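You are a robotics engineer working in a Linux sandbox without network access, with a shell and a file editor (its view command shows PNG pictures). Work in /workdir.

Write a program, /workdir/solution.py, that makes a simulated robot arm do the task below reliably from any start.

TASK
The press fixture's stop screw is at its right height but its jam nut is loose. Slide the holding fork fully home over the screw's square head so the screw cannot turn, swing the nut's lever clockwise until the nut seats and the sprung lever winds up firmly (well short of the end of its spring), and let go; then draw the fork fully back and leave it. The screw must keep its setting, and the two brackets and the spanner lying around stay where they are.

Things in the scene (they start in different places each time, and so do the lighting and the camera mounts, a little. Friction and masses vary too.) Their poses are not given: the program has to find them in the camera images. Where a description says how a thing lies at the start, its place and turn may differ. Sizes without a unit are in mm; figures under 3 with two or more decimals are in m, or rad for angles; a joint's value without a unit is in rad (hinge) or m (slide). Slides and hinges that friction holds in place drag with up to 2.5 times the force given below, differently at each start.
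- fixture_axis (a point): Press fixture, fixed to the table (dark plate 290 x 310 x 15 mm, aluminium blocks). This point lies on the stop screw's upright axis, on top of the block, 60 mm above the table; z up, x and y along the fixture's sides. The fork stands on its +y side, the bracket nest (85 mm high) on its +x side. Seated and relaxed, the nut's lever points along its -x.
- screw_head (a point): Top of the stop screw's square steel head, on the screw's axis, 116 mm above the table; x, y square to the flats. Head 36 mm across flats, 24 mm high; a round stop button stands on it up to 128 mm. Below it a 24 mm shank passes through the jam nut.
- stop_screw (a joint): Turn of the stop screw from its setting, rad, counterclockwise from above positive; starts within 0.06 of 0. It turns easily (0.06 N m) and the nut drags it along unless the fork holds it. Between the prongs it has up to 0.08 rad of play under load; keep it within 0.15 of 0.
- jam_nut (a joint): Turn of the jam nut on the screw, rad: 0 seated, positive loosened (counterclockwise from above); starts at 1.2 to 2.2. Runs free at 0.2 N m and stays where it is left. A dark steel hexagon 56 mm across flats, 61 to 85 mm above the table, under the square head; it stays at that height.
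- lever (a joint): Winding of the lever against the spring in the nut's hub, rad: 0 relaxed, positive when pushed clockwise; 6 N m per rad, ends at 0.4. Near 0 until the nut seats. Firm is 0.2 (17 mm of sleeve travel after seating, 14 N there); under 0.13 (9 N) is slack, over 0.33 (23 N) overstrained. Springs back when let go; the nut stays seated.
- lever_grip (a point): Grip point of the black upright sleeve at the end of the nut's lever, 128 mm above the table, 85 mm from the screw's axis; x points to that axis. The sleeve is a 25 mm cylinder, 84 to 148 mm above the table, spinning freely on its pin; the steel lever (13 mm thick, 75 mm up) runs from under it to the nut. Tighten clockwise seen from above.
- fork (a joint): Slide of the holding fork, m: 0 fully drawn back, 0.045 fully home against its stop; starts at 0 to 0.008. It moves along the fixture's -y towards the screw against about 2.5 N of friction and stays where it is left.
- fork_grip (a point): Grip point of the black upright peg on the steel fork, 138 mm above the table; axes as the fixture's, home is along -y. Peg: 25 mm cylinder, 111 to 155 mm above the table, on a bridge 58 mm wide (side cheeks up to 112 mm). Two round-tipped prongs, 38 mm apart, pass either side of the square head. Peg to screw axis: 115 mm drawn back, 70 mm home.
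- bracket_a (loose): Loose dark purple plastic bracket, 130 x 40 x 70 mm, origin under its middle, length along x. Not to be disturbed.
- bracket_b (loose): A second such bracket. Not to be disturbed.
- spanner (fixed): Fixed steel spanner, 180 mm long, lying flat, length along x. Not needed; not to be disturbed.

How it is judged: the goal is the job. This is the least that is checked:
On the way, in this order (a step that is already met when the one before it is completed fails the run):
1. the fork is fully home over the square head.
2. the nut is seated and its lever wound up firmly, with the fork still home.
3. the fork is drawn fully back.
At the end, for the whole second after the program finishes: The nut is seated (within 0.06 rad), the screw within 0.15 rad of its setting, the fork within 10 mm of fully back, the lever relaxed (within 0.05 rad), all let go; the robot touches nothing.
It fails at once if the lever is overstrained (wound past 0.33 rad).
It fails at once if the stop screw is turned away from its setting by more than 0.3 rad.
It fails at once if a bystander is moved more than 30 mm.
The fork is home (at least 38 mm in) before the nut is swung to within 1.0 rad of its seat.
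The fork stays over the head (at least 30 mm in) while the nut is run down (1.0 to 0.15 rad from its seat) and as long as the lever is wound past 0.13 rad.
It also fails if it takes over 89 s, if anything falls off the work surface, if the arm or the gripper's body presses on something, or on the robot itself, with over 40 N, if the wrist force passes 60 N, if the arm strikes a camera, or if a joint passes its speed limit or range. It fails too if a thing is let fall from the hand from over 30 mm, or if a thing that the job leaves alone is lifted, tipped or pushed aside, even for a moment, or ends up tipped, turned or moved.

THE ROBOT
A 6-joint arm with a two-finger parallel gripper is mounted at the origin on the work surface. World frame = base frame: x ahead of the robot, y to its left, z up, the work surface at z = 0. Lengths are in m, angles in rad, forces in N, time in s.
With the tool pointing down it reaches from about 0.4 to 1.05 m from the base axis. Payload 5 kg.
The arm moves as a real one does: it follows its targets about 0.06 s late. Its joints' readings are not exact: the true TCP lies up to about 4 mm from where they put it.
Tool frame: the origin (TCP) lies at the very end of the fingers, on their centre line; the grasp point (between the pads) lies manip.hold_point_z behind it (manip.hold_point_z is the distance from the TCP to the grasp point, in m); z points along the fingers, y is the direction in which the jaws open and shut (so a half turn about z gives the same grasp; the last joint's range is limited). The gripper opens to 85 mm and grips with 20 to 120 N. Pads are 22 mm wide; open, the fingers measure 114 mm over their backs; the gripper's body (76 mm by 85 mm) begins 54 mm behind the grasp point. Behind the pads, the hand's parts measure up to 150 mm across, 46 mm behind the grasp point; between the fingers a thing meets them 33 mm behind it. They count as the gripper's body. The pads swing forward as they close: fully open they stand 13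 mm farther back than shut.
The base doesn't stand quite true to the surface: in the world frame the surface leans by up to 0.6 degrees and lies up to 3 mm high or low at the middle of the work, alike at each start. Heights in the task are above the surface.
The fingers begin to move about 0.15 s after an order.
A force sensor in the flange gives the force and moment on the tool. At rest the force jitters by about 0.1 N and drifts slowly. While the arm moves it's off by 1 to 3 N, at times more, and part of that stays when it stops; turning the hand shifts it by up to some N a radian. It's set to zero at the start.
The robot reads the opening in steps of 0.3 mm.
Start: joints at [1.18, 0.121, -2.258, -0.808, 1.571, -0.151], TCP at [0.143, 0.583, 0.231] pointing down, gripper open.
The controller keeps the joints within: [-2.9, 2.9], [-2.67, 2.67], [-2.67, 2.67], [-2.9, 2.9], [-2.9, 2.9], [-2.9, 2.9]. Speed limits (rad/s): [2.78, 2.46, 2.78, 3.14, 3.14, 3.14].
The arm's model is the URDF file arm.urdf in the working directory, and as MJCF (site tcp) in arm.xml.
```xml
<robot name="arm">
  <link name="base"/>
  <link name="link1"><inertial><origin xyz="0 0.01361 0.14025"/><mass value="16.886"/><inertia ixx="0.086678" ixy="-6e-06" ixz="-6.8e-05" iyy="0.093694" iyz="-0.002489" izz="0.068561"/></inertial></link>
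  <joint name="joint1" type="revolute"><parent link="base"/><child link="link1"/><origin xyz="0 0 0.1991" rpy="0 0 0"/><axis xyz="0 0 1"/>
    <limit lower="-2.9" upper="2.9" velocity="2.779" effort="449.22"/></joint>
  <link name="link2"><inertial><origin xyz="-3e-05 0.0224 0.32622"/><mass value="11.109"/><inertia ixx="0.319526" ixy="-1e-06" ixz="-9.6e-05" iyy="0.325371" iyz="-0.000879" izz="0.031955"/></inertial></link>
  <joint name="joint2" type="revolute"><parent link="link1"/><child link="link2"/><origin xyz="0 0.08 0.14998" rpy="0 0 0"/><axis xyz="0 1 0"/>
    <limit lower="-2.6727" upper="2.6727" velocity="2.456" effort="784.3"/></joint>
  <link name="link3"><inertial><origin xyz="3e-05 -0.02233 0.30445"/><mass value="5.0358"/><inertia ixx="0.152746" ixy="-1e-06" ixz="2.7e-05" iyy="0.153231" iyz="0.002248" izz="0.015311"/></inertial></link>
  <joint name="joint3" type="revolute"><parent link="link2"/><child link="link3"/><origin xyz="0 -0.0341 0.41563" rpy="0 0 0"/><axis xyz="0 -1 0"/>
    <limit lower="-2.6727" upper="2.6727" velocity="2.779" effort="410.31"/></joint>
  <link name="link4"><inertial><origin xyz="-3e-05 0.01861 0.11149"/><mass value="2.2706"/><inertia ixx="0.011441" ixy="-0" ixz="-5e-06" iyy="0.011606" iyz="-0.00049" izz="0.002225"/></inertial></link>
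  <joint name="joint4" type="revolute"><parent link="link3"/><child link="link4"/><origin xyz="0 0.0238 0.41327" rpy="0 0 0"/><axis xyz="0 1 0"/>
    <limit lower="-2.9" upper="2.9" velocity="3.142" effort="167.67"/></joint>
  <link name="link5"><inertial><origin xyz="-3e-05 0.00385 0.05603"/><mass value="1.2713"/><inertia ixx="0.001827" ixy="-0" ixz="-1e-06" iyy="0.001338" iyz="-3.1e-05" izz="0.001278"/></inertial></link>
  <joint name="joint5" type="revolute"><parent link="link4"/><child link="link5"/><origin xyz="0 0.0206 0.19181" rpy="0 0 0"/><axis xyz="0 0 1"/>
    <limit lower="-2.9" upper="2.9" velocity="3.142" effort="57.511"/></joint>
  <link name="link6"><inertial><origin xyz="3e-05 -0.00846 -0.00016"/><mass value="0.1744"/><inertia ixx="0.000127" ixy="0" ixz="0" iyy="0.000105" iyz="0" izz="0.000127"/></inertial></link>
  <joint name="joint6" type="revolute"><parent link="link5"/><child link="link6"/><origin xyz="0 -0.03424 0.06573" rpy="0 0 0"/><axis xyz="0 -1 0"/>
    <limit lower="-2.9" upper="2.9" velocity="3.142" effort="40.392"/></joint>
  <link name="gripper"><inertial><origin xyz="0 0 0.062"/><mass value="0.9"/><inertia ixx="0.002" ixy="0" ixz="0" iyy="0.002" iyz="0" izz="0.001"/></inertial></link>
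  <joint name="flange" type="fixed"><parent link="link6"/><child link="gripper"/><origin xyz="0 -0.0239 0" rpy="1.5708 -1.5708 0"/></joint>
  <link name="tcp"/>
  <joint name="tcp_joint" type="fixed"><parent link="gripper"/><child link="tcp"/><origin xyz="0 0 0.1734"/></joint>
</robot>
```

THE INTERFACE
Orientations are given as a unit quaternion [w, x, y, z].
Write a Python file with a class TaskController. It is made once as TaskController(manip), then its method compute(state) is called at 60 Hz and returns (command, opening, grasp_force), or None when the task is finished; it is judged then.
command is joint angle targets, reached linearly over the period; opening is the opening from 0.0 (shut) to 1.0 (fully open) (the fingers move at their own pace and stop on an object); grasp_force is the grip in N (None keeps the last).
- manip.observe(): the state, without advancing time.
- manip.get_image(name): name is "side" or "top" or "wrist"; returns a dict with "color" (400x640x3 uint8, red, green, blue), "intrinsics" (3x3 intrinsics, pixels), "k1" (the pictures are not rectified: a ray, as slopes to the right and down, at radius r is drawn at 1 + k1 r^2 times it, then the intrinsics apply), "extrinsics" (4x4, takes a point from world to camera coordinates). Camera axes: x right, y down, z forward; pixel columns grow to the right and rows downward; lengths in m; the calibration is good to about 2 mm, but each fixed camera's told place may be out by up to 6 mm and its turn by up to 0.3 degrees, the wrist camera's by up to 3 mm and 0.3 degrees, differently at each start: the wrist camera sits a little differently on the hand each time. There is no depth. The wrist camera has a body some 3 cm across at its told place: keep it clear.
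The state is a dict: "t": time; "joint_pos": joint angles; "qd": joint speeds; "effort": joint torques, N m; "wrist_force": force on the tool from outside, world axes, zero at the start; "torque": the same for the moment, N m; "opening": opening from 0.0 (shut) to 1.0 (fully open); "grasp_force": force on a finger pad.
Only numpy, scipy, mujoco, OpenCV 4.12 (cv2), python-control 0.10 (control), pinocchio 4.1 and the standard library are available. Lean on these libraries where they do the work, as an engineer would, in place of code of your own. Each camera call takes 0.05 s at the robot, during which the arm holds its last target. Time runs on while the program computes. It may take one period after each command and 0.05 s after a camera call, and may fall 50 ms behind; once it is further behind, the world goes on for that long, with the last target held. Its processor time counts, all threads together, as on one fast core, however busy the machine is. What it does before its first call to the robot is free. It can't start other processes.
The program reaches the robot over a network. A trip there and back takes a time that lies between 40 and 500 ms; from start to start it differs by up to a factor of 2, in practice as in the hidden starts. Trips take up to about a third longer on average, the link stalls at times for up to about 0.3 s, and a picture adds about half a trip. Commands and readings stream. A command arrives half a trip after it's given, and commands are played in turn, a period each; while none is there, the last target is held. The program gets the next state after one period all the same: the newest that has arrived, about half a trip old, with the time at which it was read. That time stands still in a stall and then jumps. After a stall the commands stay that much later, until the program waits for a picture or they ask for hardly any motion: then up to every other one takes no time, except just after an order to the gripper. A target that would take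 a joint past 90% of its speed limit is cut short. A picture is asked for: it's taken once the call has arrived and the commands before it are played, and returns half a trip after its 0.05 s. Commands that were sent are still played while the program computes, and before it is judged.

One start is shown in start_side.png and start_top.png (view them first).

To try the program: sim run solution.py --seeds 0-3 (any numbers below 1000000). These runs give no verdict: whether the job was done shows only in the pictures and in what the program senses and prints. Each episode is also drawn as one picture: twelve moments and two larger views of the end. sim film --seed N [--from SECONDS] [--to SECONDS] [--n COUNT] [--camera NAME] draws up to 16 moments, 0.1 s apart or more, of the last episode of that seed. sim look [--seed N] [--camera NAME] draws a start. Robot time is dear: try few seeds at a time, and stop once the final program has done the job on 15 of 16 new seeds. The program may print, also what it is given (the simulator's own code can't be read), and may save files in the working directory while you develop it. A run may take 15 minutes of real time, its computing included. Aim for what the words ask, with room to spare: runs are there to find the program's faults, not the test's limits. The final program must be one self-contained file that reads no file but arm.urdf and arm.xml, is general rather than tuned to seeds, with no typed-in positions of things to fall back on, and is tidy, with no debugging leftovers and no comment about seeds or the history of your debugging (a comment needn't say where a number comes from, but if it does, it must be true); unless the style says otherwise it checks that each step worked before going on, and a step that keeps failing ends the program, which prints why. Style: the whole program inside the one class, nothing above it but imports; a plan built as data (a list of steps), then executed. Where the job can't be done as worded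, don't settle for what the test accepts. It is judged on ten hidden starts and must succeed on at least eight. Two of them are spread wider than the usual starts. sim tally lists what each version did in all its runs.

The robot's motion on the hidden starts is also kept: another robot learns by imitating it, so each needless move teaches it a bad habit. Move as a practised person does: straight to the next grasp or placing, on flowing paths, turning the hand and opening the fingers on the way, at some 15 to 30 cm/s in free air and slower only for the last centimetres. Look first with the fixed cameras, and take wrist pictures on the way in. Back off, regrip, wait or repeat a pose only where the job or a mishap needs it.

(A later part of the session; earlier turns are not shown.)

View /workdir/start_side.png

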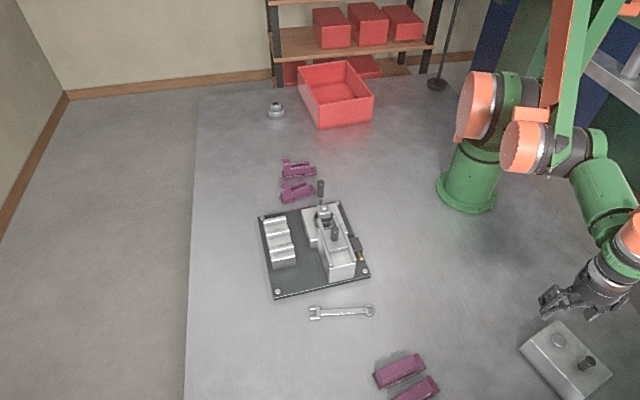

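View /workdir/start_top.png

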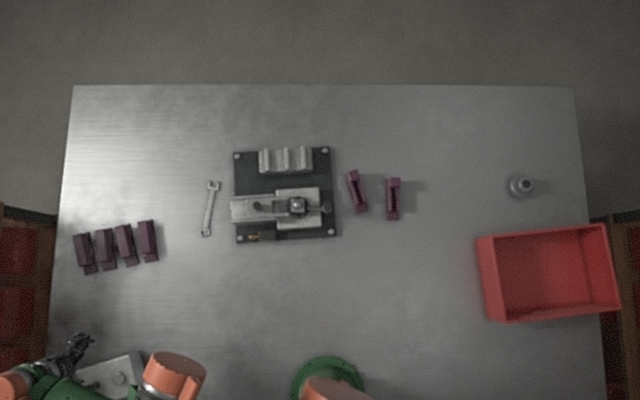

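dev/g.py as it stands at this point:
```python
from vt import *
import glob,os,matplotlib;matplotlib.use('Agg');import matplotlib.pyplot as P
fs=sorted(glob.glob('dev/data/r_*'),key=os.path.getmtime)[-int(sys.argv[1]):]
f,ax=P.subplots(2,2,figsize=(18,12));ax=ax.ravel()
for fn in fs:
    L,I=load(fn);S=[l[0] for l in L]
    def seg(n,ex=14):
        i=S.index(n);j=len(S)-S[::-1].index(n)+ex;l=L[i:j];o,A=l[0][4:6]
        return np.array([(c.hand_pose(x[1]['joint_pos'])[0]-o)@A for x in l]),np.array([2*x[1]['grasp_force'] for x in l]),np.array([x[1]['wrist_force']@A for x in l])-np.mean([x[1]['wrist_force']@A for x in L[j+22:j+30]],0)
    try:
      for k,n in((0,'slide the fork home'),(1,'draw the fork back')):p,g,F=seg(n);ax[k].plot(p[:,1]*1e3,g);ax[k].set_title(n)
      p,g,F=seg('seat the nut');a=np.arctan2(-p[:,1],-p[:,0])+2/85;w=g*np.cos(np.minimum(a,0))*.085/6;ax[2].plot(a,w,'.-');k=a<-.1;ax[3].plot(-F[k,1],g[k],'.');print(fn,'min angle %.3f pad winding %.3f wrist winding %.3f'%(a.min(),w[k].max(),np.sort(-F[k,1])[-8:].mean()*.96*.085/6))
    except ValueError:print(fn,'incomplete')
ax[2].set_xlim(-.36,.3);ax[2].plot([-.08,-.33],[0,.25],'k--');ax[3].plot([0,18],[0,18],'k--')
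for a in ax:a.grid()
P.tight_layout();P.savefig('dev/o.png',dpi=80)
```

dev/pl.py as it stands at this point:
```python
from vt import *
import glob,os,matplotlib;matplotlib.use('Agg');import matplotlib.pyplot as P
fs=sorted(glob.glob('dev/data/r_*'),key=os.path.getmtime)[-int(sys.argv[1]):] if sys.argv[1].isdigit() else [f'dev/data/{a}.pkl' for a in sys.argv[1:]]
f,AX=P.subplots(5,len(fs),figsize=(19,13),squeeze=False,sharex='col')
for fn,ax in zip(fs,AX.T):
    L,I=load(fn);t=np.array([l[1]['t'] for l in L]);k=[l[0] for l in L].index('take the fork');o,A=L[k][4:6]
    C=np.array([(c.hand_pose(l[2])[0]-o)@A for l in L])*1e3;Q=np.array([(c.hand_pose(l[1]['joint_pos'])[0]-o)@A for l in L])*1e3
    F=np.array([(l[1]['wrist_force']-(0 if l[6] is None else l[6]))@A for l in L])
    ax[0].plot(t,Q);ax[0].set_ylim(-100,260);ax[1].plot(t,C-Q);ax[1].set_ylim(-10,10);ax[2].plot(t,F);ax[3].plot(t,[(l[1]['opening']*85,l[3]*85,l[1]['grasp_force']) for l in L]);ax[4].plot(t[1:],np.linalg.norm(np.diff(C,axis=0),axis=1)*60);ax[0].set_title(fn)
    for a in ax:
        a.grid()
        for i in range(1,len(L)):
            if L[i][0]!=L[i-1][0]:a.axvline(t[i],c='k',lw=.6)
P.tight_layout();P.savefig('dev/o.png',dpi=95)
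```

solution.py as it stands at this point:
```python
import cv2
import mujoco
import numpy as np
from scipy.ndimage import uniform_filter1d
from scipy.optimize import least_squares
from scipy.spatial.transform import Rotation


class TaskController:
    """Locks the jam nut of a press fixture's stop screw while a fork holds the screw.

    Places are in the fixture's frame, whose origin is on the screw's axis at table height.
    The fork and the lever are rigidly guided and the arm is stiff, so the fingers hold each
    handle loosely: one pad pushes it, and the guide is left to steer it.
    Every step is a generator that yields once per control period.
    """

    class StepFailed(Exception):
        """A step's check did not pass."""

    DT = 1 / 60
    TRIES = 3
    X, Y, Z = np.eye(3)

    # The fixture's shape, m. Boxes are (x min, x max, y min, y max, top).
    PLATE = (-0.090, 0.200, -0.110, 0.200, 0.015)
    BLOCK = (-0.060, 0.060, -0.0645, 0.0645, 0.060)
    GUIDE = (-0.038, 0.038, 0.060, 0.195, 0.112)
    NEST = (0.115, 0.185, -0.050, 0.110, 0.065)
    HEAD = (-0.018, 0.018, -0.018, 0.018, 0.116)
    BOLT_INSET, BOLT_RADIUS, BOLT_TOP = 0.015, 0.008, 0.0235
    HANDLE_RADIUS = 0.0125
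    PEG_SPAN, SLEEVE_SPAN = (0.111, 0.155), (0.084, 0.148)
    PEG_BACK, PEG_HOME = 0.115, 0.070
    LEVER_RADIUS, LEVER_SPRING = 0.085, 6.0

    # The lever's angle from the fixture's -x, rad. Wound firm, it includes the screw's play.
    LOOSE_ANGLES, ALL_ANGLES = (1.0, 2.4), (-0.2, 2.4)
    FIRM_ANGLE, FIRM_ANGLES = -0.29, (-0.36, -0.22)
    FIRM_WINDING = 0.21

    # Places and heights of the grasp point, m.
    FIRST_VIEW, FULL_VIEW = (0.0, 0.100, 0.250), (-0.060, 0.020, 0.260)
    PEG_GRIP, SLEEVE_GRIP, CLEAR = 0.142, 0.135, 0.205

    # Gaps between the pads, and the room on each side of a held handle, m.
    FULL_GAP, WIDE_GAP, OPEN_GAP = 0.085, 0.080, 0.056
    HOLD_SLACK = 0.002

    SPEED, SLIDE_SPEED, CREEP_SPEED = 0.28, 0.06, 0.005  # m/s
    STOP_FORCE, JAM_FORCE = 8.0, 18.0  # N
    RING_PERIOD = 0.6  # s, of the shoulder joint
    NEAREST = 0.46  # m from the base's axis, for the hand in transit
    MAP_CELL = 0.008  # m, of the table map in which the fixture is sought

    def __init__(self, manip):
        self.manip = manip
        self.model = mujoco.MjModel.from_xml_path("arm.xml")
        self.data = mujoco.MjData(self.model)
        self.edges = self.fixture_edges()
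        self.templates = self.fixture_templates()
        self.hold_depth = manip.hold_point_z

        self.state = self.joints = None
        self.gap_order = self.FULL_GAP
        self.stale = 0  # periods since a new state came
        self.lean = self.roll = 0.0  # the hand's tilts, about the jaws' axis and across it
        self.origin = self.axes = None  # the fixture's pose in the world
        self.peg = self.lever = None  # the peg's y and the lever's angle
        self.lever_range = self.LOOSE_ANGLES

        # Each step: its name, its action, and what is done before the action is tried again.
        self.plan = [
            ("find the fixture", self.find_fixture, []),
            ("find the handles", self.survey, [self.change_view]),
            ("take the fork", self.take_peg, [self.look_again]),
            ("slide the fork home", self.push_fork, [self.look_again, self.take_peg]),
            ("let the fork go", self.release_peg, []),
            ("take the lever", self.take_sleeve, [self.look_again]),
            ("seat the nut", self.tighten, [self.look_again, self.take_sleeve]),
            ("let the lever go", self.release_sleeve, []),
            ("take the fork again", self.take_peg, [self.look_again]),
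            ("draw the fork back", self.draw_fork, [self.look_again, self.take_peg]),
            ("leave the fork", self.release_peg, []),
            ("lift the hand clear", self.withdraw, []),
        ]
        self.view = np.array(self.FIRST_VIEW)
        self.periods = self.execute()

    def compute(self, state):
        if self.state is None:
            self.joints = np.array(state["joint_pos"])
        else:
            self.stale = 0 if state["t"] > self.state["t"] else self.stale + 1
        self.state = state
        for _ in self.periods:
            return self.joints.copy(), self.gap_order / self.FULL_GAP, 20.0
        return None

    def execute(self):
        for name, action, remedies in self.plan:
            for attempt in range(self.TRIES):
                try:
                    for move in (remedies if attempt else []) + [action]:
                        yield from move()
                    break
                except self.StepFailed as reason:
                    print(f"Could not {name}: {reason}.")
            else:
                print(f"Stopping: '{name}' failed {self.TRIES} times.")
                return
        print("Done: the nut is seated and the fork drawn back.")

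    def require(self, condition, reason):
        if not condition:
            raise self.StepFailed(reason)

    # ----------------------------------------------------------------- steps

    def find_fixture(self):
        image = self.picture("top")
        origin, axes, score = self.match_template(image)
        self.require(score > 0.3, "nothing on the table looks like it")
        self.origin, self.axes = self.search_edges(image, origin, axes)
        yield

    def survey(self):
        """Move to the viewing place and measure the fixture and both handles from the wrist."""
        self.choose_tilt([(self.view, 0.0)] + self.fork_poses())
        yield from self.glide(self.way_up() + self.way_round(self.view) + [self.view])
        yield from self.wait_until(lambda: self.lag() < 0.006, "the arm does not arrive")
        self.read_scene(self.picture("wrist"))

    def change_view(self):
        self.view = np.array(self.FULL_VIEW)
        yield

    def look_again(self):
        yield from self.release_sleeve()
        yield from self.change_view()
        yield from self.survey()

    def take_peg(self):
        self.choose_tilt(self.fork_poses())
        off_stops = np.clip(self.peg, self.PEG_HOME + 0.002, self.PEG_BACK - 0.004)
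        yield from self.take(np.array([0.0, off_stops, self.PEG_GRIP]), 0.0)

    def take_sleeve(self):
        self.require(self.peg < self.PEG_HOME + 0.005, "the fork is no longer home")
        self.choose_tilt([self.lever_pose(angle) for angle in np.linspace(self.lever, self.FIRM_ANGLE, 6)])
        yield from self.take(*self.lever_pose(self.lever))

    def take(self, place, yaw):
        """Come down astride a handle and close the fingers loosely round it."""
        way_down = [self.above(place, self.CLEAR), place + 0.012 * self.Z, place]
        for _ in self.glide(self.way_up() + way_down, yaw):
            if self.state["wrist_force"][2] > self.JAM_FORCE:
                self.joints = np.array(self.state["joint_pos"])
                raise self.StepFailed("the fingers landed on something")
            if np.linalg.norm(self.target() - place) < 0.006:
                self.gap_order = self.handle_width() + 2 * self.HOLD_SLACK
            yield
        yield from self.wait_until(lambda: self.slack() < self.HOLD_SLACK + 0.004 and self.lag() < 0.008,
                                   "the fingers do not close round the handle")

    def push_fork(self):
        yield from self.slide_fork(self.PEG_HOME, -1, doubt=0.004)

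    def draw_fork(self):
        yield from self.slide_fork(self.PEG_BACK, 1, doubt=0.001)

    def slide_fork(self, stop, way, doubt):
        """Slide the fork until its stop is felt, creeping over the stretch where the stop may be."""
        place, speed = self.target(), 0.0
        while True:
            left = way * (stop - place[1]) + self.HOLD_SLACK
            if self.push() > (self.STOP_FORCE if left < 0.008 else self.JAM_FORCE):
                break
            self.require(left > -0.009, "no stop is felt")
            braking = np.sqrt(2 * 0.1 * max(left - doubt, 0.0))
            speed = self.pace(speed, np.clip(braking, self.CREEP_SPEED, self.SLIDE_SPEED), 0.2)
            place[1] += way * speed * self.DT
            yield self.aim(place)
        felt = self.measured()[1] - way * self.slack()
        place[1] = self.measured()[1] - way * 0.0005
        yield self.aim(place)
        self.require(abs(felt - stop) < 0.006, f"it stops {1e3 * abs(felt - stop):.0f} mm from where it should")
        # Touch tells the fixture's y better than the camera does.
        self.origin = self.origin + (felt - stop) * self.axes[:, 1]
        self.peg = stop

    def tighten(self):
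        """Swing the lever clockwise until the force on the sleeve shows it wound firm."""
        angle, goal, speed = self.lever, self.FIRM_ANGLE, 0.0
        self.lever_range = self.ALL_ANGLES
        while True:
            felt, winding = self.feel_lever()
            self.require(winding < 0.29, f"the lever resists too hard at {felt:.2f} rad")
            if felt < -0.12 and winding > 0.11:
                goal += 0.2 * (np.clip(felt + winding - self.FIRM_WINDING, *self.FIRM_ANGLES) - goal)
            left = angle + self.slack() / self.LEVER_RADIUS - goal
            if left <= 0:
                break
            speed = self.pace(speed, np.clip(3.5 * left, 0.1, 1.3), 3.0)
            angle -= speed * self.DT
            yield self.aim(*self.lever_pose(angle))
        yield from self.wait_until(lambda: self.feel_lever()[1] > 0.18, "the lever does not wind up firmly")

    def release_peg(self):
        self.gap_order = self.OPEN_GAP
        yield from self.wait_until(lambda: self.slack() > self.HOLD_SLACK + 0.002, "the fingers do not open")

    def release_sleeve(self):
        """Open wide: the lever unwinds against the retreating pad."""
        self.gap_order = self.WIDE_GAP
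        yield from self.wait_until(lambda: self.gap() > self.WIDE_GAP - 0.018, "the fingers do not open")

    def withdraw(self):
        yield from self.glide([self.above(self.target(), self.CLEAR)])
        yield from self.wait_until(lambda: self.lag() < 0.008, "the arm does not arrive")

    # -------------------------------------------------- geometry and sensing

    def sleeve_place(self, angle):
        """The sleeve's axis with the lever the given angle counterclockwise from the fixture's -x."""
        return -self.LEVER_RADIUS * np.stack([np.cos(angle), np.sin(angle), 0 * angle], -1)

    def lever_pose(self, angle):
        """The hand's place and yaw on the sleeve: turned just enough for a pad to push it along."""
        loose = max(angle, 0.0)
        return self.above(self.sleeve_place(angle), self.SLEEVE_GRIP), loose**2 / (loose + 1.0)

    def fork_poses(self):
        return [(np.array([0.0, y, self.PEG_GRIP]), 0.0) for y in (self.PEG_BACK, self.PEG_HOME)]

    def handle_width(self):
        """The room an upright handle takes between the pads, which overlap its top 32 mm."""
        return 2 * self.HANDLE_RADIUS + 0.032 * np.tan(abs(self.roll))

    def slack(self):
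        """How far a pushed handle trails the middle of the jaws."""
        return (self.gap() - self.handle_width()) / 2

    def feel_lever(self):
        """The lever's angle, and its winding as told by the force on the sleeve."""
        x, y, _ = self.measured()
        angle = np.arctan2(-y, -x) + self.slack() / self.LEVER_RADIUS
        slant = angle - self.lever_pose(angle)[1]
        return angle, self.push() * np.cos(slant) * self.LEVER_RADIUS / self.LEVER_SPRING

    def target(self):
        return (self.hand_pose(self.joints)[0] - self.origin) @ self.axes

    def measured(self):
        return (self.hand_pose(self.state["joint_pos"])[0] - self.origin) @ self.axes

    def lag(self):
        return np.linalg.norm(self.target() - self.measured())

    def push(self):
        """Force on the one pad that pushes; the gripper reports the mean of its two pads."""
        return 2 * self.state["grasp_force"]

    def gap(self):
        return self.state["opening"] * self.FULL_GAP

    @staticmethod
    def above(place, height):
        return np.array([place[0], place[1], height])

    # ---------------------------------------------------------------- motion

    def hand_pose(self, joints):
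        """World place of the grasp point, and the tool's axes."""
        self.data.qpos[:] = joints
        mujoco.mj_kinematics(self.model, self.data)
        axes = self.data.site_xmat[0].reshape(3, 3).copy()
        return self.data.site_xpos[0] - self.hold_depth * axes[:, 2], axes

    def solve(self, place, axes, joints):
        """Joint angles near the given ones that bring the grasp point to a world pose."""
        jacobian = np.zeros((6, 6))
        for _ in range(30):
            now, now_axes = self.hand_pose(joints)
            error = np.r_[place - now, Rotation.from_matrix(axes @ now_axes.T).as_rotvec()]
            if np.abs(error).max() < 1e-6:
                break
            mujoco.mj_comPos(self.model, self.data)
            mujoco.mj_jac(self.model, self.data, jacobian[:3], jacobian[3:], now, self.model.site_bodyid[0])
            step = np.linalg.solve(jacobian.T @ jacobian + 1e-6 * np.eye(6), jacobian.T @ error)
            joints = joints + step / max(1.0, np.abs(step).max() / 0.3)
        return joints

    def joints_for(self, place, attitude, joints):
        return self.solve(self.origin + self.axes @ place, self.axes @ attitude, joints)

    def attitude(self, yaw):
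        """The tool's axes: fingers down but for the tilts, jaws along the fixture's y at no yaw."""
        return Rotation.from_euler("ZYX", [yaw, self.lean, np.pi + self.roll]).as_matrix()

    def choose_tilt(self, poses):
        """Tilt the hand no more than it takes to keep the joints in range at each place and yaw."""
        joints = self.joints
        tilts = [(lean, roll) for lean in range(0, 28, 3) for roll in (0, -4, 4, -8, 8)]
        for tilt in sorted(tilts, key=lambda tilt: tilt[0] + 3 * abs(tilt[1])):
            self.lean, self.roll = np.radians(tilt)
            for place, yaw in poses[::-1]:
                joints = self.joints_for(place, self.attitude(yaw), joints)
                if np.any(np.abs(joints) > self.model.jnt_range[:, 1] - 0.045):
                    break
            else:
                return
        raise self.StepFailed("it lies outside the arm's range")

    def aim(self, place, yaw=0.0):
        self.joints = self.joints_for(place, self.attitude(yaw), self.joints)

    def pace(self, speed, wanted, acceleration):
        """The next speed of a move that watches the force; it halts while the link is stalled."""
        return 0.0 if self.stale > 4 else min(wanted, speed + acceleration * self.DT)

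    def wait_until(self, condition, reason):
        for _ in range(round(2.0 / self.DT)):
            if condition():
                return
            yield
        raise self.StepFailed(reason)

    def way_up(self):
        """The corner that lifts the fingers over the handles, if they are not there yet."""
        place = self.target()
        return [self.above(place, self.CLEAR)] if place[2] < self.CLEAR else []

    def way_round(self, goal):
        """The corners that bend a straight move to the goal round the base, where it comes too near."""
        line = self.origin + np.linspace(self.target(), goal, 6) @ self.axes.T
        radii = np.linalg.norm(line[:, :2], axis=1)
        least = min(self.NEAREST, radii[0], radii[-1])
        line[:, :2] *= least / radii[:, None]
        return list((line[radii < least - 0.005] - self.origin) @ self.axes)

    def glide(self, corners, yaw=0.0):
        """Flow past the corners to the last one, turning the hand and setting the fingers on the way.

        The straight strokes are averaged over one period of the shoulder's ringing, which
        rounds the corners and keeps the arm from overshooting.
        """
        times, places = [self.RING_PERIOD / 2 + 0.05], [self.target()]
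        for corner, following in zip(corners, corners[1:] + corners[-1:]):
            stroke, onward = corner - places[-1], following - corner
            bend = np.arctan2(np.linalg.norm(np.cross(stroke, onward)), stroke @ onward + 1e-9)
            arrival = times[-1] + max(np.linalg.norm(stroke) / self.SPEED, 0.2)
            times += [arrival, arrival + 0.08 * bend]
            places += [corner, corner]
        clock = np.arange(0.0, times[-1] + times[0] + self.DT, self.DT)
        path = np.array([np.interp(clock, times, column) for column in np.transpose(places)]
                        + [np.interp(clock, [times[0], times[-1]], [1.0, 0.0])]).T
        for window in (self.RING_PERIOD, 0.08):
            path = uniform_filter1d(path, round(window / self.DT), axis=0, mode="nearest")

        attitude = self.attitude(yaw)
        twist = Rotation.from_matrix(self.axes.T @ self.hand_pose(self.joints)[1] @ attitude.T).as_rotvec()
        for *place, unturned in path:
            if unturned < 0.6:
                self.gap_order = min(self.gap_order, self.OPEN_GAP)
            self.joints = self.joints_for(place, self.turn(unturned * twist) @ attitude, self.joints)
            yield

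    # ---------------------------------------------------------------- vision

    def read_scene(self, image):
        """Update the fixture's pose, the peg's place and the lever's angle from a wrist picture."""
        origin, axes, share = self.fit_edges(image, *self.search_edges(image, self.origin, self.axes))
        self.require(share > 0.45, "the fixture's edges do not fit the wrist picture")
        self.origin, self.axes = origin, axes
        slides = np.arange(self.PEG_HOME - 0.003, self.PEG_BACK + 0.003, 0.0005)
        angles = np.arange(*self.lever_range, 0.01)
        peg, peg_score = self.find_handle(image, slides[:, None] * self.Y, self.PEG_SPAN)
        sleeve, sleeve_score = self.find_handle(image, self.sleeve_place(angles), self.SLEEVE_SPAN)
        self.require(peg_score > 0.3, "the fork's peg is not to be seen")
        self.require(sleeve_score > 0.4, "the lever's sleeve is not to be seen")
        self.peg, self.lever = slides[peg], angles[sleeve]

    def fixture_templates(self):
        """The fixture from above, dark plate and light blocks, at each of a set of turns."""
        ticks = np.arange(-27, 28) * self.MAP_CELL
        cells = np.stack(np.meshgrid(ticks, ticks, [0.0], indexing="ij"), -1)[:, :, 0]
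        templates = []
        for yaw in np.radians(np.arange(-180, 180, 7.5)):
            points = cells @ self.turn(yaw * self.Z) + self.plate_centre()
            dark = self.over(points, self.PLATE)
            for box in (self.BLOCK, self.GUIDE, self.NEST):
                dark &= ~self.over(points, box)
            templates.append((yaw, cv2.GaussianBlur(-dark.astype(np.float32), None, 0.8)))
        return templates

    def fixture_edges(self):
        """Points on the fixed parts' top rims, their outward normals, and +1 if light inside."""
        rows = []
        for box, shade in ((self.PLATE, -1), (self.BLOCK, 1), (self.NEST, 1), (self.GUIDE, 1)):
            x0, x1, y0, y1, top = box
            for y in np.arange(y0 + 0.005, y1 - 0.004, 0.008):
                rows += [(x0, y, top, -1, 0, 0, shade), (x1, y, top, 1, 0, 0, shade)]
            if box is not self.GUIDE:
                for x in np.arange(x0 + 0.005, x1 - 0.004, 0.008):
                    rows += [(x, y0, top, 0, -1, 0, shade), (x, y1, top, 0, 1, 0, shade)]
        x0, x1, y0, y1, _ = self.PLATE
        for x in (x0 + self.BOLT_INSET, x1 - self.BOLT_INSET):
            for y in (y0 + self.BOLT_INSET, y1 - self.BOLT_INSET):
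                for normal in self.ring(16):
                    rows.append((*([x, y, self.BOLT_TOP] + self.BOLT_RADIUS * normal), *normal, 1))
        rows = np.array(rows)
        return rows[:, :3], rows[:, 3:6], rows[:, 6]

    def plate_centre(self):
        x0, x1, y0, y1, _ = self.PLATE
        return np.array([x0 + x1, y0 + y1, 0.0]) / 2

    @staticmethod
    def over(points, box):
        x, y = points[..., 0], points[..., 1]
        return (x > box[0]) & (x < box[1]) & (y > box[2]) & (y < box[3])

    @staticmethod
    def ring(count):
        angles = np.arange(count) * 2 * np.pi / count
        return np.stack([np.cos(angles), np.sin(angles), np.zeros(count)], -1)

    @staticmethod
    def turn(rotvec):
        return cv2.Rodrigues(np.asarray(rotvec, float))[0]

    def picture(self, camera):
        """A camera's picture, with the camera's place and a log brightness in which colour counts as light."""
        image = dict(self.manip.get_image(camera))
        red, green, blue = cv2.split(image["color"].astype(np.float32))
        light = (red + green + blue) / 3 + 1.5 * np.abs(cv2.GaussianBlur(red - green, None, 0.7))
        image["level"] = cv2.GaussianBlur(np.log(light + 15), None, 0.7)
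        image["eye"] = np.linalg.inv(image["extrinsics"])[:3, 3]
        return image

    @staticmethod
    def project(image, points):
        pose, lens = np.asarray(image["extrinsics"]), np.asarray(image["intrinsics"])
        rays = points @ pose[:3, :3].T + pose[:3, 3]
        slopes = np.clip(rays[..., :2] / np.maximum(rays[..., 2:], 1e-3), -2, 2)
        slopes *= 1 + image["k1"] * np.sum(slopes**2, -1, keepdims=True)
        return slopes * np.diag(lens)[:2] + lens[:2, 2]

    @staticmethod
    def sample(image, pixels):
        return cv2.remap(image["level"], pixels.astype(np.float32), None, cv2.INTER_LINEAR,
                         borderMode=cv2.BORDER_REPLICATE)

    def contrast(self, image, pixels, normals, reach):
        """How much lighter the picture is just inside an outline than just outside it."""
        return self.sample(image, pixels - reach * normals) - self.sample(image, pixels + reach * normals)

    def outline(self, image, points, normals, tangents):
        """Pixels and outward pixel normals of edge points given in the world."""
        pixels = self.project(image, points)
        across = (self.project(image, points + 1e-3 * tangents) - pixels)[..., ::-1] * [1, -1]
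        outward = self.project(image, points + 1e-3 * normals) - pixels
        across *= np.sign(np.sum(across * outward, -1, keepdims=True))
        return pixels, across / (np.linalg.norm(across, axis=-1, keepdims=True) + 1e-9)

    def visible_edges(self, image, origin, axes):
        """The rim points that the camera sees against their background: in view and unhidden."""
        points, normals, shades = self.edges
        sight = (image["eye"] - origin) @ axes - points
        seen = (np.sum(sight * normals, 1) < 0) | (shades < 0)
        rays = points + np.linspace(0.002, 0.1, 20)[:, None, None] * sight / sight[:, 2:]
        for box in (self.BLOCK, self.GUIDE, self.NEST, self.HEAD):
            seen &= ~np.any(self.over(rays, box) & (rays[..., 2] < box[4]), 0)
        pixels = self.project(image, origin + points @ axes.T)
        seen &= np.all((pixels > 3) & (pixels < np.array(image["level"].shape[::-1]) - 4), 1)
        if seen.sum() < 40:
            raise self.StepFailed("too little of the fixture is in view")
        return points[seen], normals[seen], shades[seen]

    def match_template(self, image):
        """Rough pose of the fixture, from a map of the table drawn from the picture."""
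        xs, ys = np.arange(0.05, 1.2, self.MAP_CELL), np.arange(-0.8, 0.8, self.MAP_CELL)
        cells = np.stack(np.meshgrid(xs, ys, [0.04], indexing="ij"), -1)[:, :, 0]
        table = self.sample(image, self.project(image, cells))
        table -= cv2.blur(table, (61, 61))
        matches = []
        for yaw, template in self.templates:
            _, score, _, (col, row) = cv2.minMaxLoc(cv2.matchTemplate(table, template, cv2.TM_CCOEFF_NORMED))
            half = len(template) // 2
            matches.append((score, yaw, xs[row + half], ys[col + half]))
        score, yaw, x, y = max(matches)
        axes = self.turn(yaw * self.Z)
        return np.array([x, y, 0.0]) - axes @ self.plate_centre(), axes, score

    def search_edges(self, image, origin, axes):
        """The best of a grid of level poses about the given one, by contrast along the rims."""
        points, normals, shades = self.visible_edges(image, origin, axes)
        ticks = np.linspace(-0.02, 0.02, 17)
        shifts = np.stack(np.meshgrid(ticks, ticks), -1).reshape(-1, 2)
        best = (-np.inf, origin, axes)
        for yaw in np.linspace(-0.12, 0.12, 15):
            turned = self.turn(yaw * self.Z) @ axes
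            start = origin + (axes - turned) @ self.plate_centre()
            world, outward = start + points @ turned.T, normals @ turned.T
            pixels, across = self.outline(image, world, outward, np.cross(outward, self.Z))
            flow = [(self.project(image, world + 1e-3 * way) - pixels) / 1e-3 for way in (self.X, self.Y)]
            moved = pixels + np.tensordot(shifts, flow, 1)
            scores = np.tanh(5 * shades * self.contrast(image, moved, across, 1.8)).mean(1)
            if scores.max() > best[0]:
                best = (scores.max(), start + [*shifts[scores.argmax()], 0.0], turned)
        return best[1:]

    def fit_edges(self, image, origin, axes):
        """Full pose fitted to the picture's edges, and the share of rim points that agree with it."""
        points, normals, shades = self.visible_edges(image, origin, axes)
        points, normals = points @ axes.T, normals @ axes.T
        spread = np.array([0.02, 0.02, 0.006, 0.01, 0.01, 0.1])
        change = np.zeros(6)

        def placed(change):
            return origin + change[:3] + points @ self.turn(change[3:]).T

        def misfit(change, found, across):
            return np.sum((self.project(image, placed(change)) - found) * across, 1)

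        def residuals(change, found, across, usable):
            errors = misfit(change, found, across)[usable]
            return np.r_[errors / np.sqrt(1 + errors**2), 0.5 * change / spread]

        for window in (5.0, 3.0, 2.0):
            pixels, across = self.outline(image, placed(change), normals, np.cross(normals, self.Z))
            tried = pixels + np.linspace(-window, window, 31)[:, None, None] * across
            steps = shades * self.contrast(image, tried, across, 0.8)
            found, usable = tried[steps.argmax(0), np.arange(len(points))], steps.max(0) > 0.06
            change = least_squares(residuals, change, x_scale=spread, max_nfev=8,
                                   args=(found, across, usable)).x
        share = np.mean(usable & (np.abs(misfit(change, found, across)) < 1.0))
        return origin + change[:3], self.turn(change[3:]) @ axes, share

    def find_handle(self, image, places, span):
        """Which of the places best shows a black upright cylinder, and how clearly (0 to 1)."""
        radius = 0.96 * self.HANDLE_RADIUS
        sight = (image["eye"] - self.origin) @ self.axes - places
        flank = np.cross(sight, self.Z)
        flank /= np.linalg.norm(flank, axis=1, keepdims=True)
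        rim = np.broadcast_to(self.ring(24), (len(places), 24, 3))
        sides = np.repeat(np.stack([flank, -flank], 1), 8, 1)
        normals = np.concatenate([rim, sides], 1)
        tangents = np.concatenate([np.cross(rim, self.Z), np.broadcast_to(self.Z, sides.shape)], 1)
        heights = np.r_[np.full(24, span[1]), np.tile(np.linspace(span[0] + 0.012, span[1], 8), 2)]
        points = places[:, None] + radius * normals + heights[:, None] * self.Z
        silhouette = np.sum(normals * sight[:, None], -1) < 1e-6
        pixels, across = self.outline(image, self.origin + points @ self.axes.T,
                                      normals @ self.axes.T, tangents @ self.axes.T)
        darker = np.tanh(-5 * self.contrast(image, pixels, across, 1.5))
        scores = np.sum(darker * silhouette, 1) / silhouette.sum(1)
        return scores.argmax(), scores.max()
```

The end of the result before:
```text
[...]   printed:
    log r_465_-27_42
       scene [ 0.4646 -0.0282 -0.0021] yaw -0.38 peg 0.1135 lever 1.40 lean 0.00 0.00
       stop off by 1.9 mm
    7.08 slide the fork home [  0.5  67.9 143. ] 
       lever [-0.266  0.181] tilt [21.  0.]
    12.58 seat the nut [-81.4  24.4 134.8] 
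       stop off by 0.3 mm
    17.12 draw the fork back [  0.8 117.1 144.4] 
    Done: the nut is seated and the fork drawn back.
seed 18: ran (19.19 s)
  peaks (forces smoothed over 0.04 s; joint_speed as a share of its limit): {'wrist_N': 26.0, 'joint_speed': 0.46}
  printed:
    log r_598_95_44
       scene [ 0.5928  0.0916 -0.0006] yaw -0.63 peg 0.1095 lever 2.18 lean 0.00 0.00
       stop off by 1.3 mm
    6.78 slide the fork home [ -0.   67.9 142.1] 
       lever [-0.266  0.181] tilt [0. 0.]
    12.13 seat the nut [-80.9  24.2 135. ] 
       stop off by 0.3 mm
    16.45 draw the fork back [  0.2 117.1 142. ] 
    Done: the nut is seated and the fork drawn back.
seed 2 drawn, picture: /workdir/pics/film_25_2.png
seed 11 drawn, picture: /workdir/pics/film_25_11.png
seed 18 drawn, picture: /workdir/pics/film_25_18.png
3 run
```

```bash
cd /workdir; python3 dev/g.py 3; cp dev/o.png dev/o2.png; python3 dev/pl.py 3
```

View /workdir/dev/o.png

View /workdir/pics/film_25_11.png

```text
dev/data/r_598_95_44.pkl min angle -0.286 pad winding 0.197 wrist winding 0.193
dev/data/r_565_0_43.pkl min angle -0.282 pad winding 0.191 wrist winding 0.193
dev/data/r_465_-27_42.pkl min angle -0.275 pad winding 0.187 wrist winding 0.189
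```

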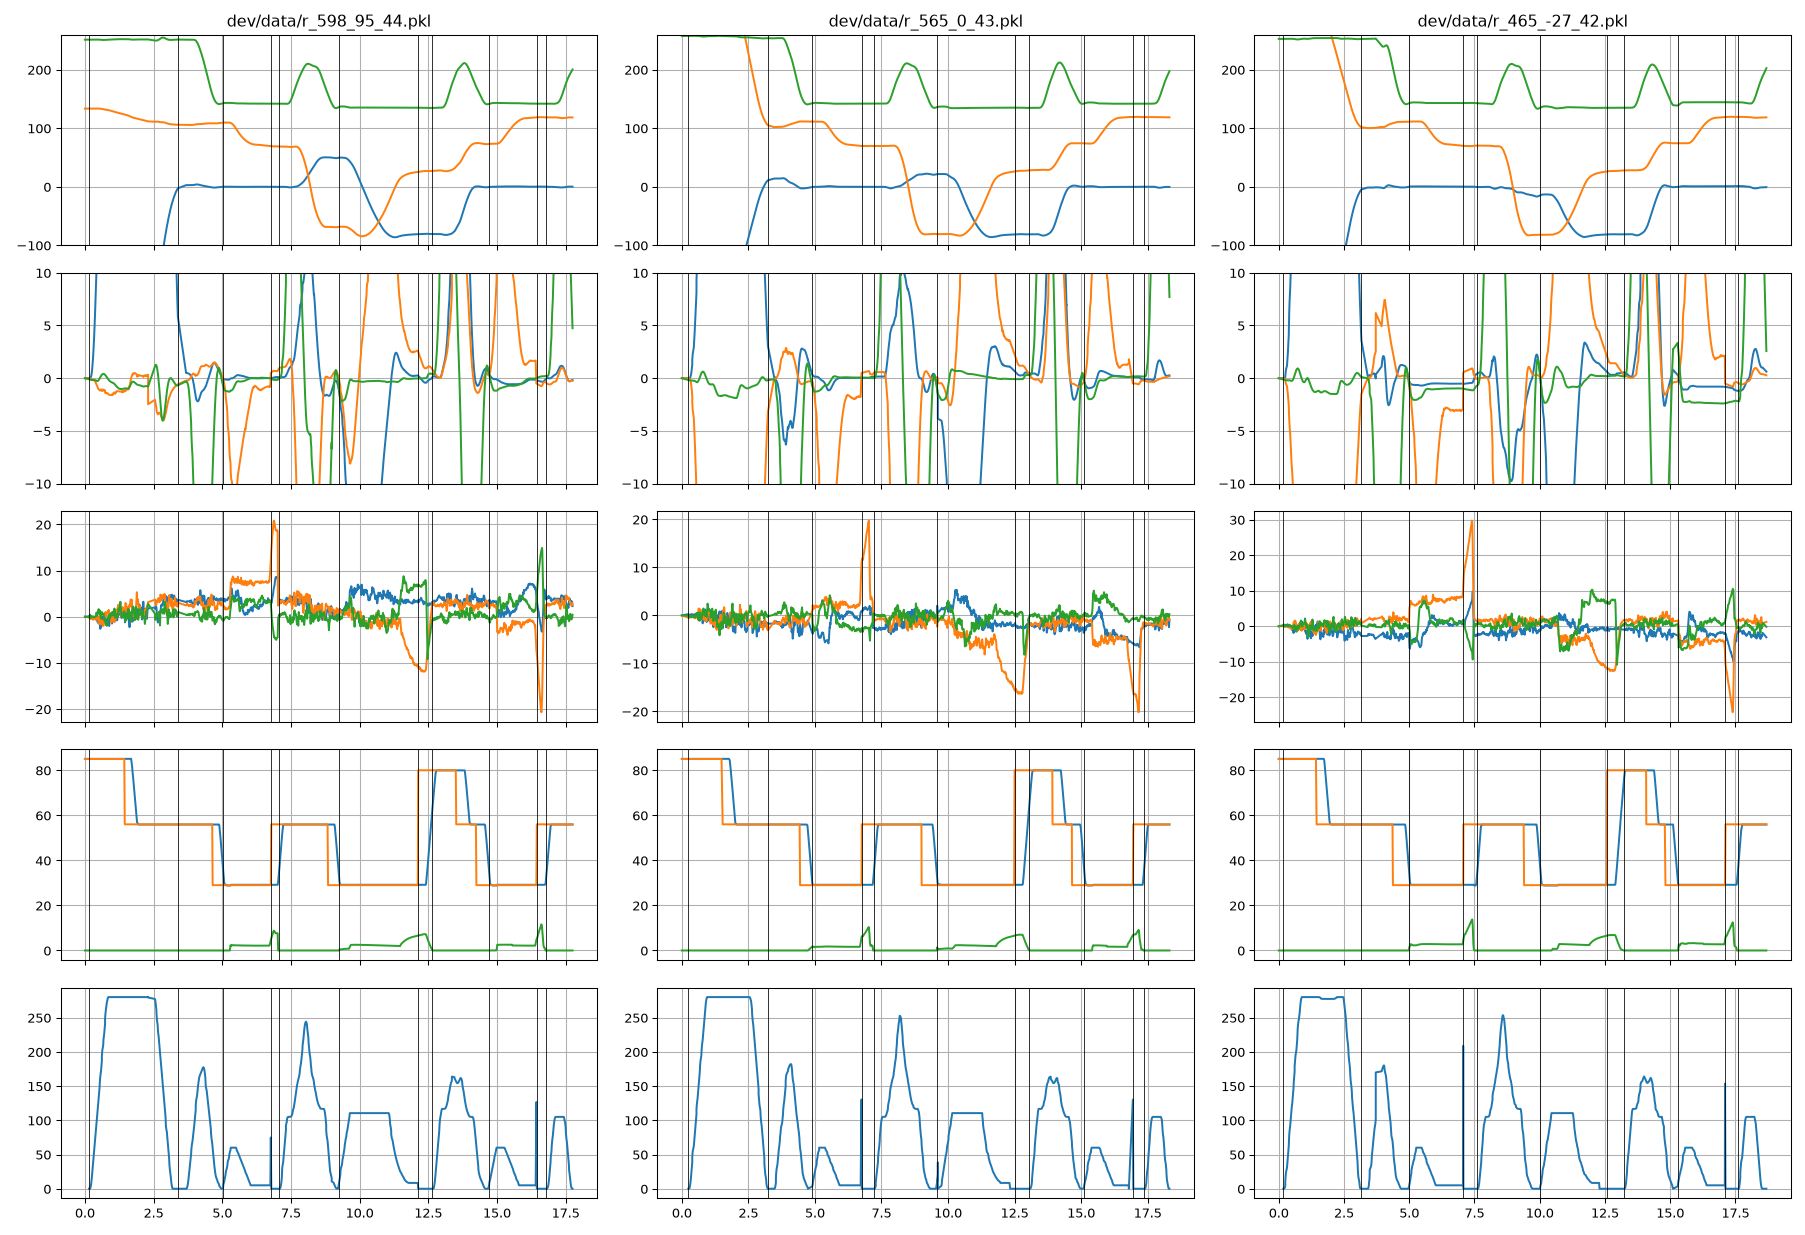

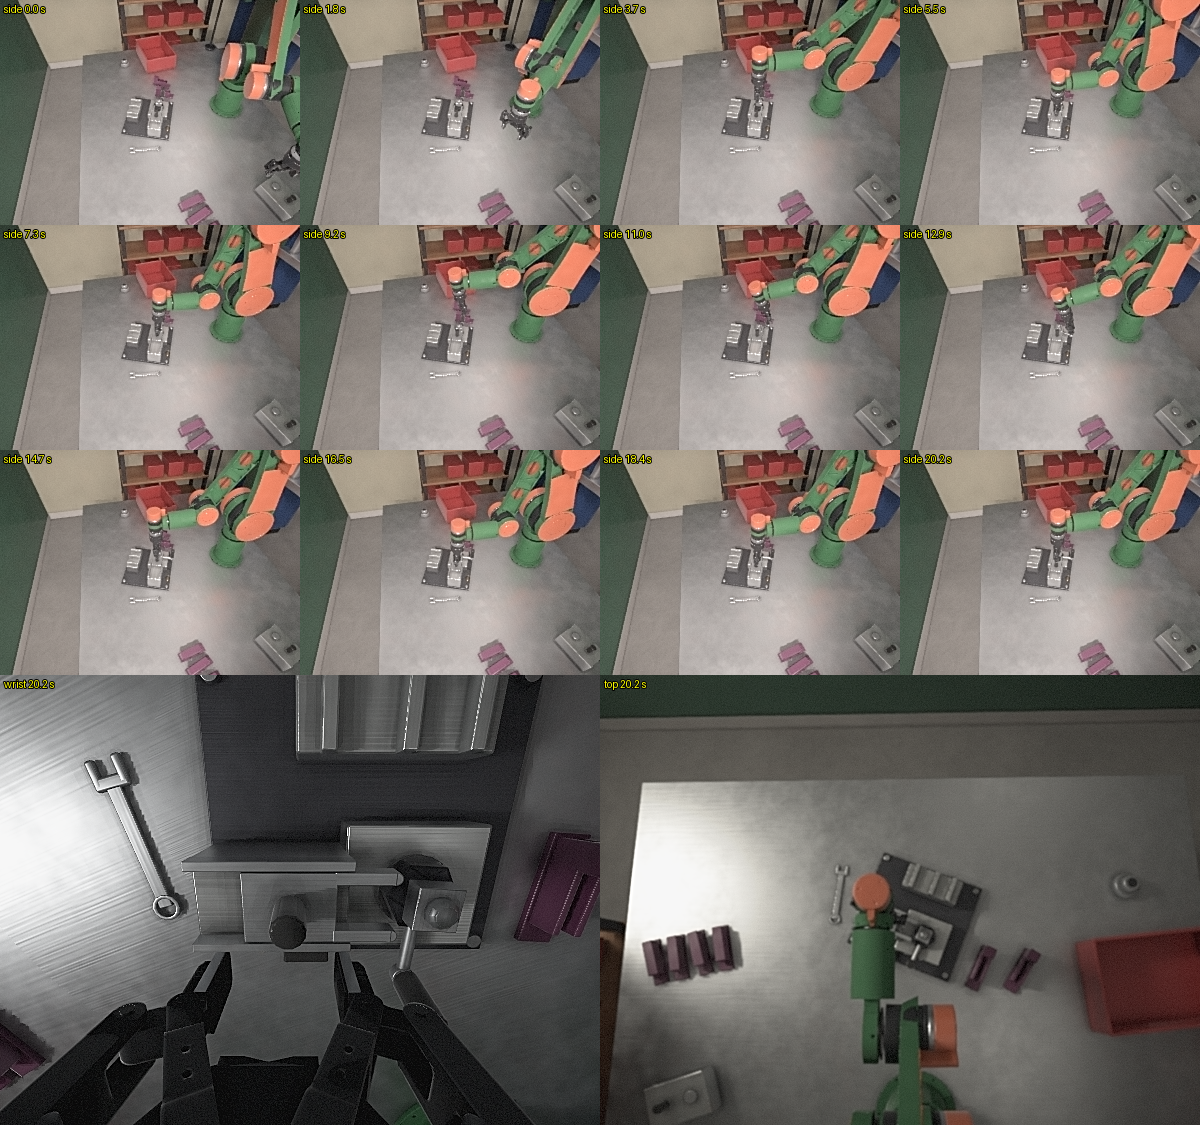

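```bash
cd /workdir; python3 - <<'E'
s=open('solution.py').read()
def R(a,b):
    global s
    assert a in s,a
    s=s.replace(a,b)
R('    FIRM_WINDING = 0.21\n','    FIRM_WINDING = 0.2\n    ARM_GIVE = 0.025  # how far the lever stays behind its target under that load\n')
R('winding - self.FIRM_WINDING, *self.FIRM_ANGLES) - goal)','winding - self.FIRM_WINDING, *self.FIRM_ANGLES) - goal)')
R('self.slack() / self.LEVER_RADIUS - goal','self.slack() / self.LEVER_RADIUS + self.ARM_GIVE - goal')
R('-0.29, (-0.36, -0.22)','-0.28, (-0.34, -0.21)');R('3.5 * left, 0.1,','4.0 * left, 0.1,')
R('''        place, speed = self.target(), 0.0
        while True:
''','''        place, speed, touched = self.target(), 0.0, False
        while True:
            touched |= self.push() > self.TOUCH_FORCE
            self.require(touched or way * (self.measured()[1] - self.peg) < 0.010,
                         "the peg is not between the fingers")
''')
R('''            speed = self.pace(speed, np.clip(braking, self.CREEP_SPEED, self.SLIDE_SPEED), 0.2)
''','''            # The more the arm trails its target, the harder it would meet the stop.
            lead = way * (place[1] - self.measured()[1])
            creep = self.CREEP_SPEED * np.interp(lead, [0.0012, 0.0025], [1.0, 0.3])
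            speed = self.pace(speed, np.clip(braking, creep, self.SLIDE_SPEED), 0.2)
''')
R('angle, goal, speed = self.lever, self.FIRM_ANGLE, 0.0','angle, goal, speed, touched = self.lever, self.FIRM_ANGLE, 0.0, False')
R('''            self.require(winding < 0.29''','''            touched |= self.push() > self.TOUCH_FORCE
            self.require(touched or felt > self.lever - 0.2, "the sleeve is not between the fingers")
            self.require(winding < 0.29''')
R('STOP_FORCE, JAM_FORCE = 8.0','TOUCH_FORCE, STOP_FORCE, JAM_FORCE = 0.8, 8.0')
open('solution.py','w').write(s)
w=open('dev/wrap.py').read()
open('dev/t1.py','w').write(s.replace('tilts = [(lean, roll) for lean in range(0, 28, 3) for roll in (0, -4, 4, -8, 8)]','tilts=[(27,8 if self.axes[1,0]>0 else -8)]')+w)
open('dev/t2.py','w').write(s.replace('self.peg, self.lever = slides[peg], angles[sleeve]','self.peg, self.lever = slides[peg], angles[sleeve]-(0.8 if self.lever is None else 0)')+w)
E
sim run dev/t1.py --seeds 1,11; sim run dev/t2.py --seeds 0; python3 dev/g.py 3
```

View /workdir/dev/o.png

```text
seed 1: ran (19.26 s)
  peaks (forces smoothed over 0.04 s; joint_speed as a share of its limit): {'wrist_N': 16.6, 'joint_speed': 0.3}
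  printed:
    log r_514_47_45
       scene [0.5169 0.0389 0.004 ] yaw 0.74 peg 0.1080 lever 1.48 lean 0.47 0.14
       stop off by -4.5 mm
    7.22 slide the fork home [ -0.   68.  141.9] 
       lever [-0.311  0.192] tilt [27.  8.]
    12.12 seat the nut [-78.9  27.5 136. ] 
       stop off by 2.4 mm
    16.59 draw the fork back [  0.  117.1 142.1] 
    Done: the nut is seated and the fork drawn back.
seed 11: ran (20.62 s)
  peaks (forces smoothed over 0.04 s; joint_speed as a share of its limit): {'wrist_N': 17.83, 'joint_speed': 0.31}
  printed:
    log r_465_-27_46
       scene [ 4.661e-01 -2.850e-02 -4.000e-04] yaw -0.38 peg 0.1140 lever 1.40 lean 0.47 -0.14
       stop off by 1.3 mm
    7.91 slide the fork home [1.00e-01 6.79e+01 1.43e+02] 
       lever [-0.293  0.194] tilt [27. -8.]
    12.78 seat the nut [-79.9  26.3 135.4] 
       stop off by 1.8 mm
    17.76 draw the fork back [  0.  117.2 141.8] 
    Done: the nut is seated and the fork drawn back.
seed 1 drawn, picture: /workdir/pics/film_27_1.png
seed 11 drawn, picture: /workdir/pics/film_27_11.png
2 run
seed 0: ran (24.16 s)
  peaks (forces smoothed over 0.04 s; joint_speed as a share of its limit): {'wrist_N': 16.64, 'joint_speed': 0.47}
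  printed:
    log r_507_-49_47
       scene [ 0.4962 -0.0504 -0.001 ] yaw -0.21 peg 0.1100 lever 1.26 lean 0.00 0.00
       stop off by 1.3 mm
    6.72 slide the fork home [  0.4  67.9 142.5] 
    Could not seat the nut: the sleeve is not between the fingers.
       scene [ 0.4963 -0.0499  0.    ] yaw -0.21 peg 0.0695 lever 2.05 lean 0.00 0.00
       lever [-0.292  0.194] tilt [15.  0.]
    16.57 seat the nut [-80.1  26.3 135.1] 
       stop off by 0.8 mm
    21.25 draw the fork back [-1.000e-01  1.171e+02  1.429e+02] 
    Done: the nut is seated and the fork drawn back.
seed 0 drawn, picture: /workdir/pics/film_28_0.png
1 run
dev/data/r_514_47_45.pkl min angle -0.327 pad winding 0.203 wrist winding 0.210
dev/data/r_465_-27_46.pkl min angle -0.315 pad winding 0.211 wrist winding 0.190
dev/data/r_507_-49_47.pkl min angle -0.304 pad winding 0.208 wrist winding 0.198
```

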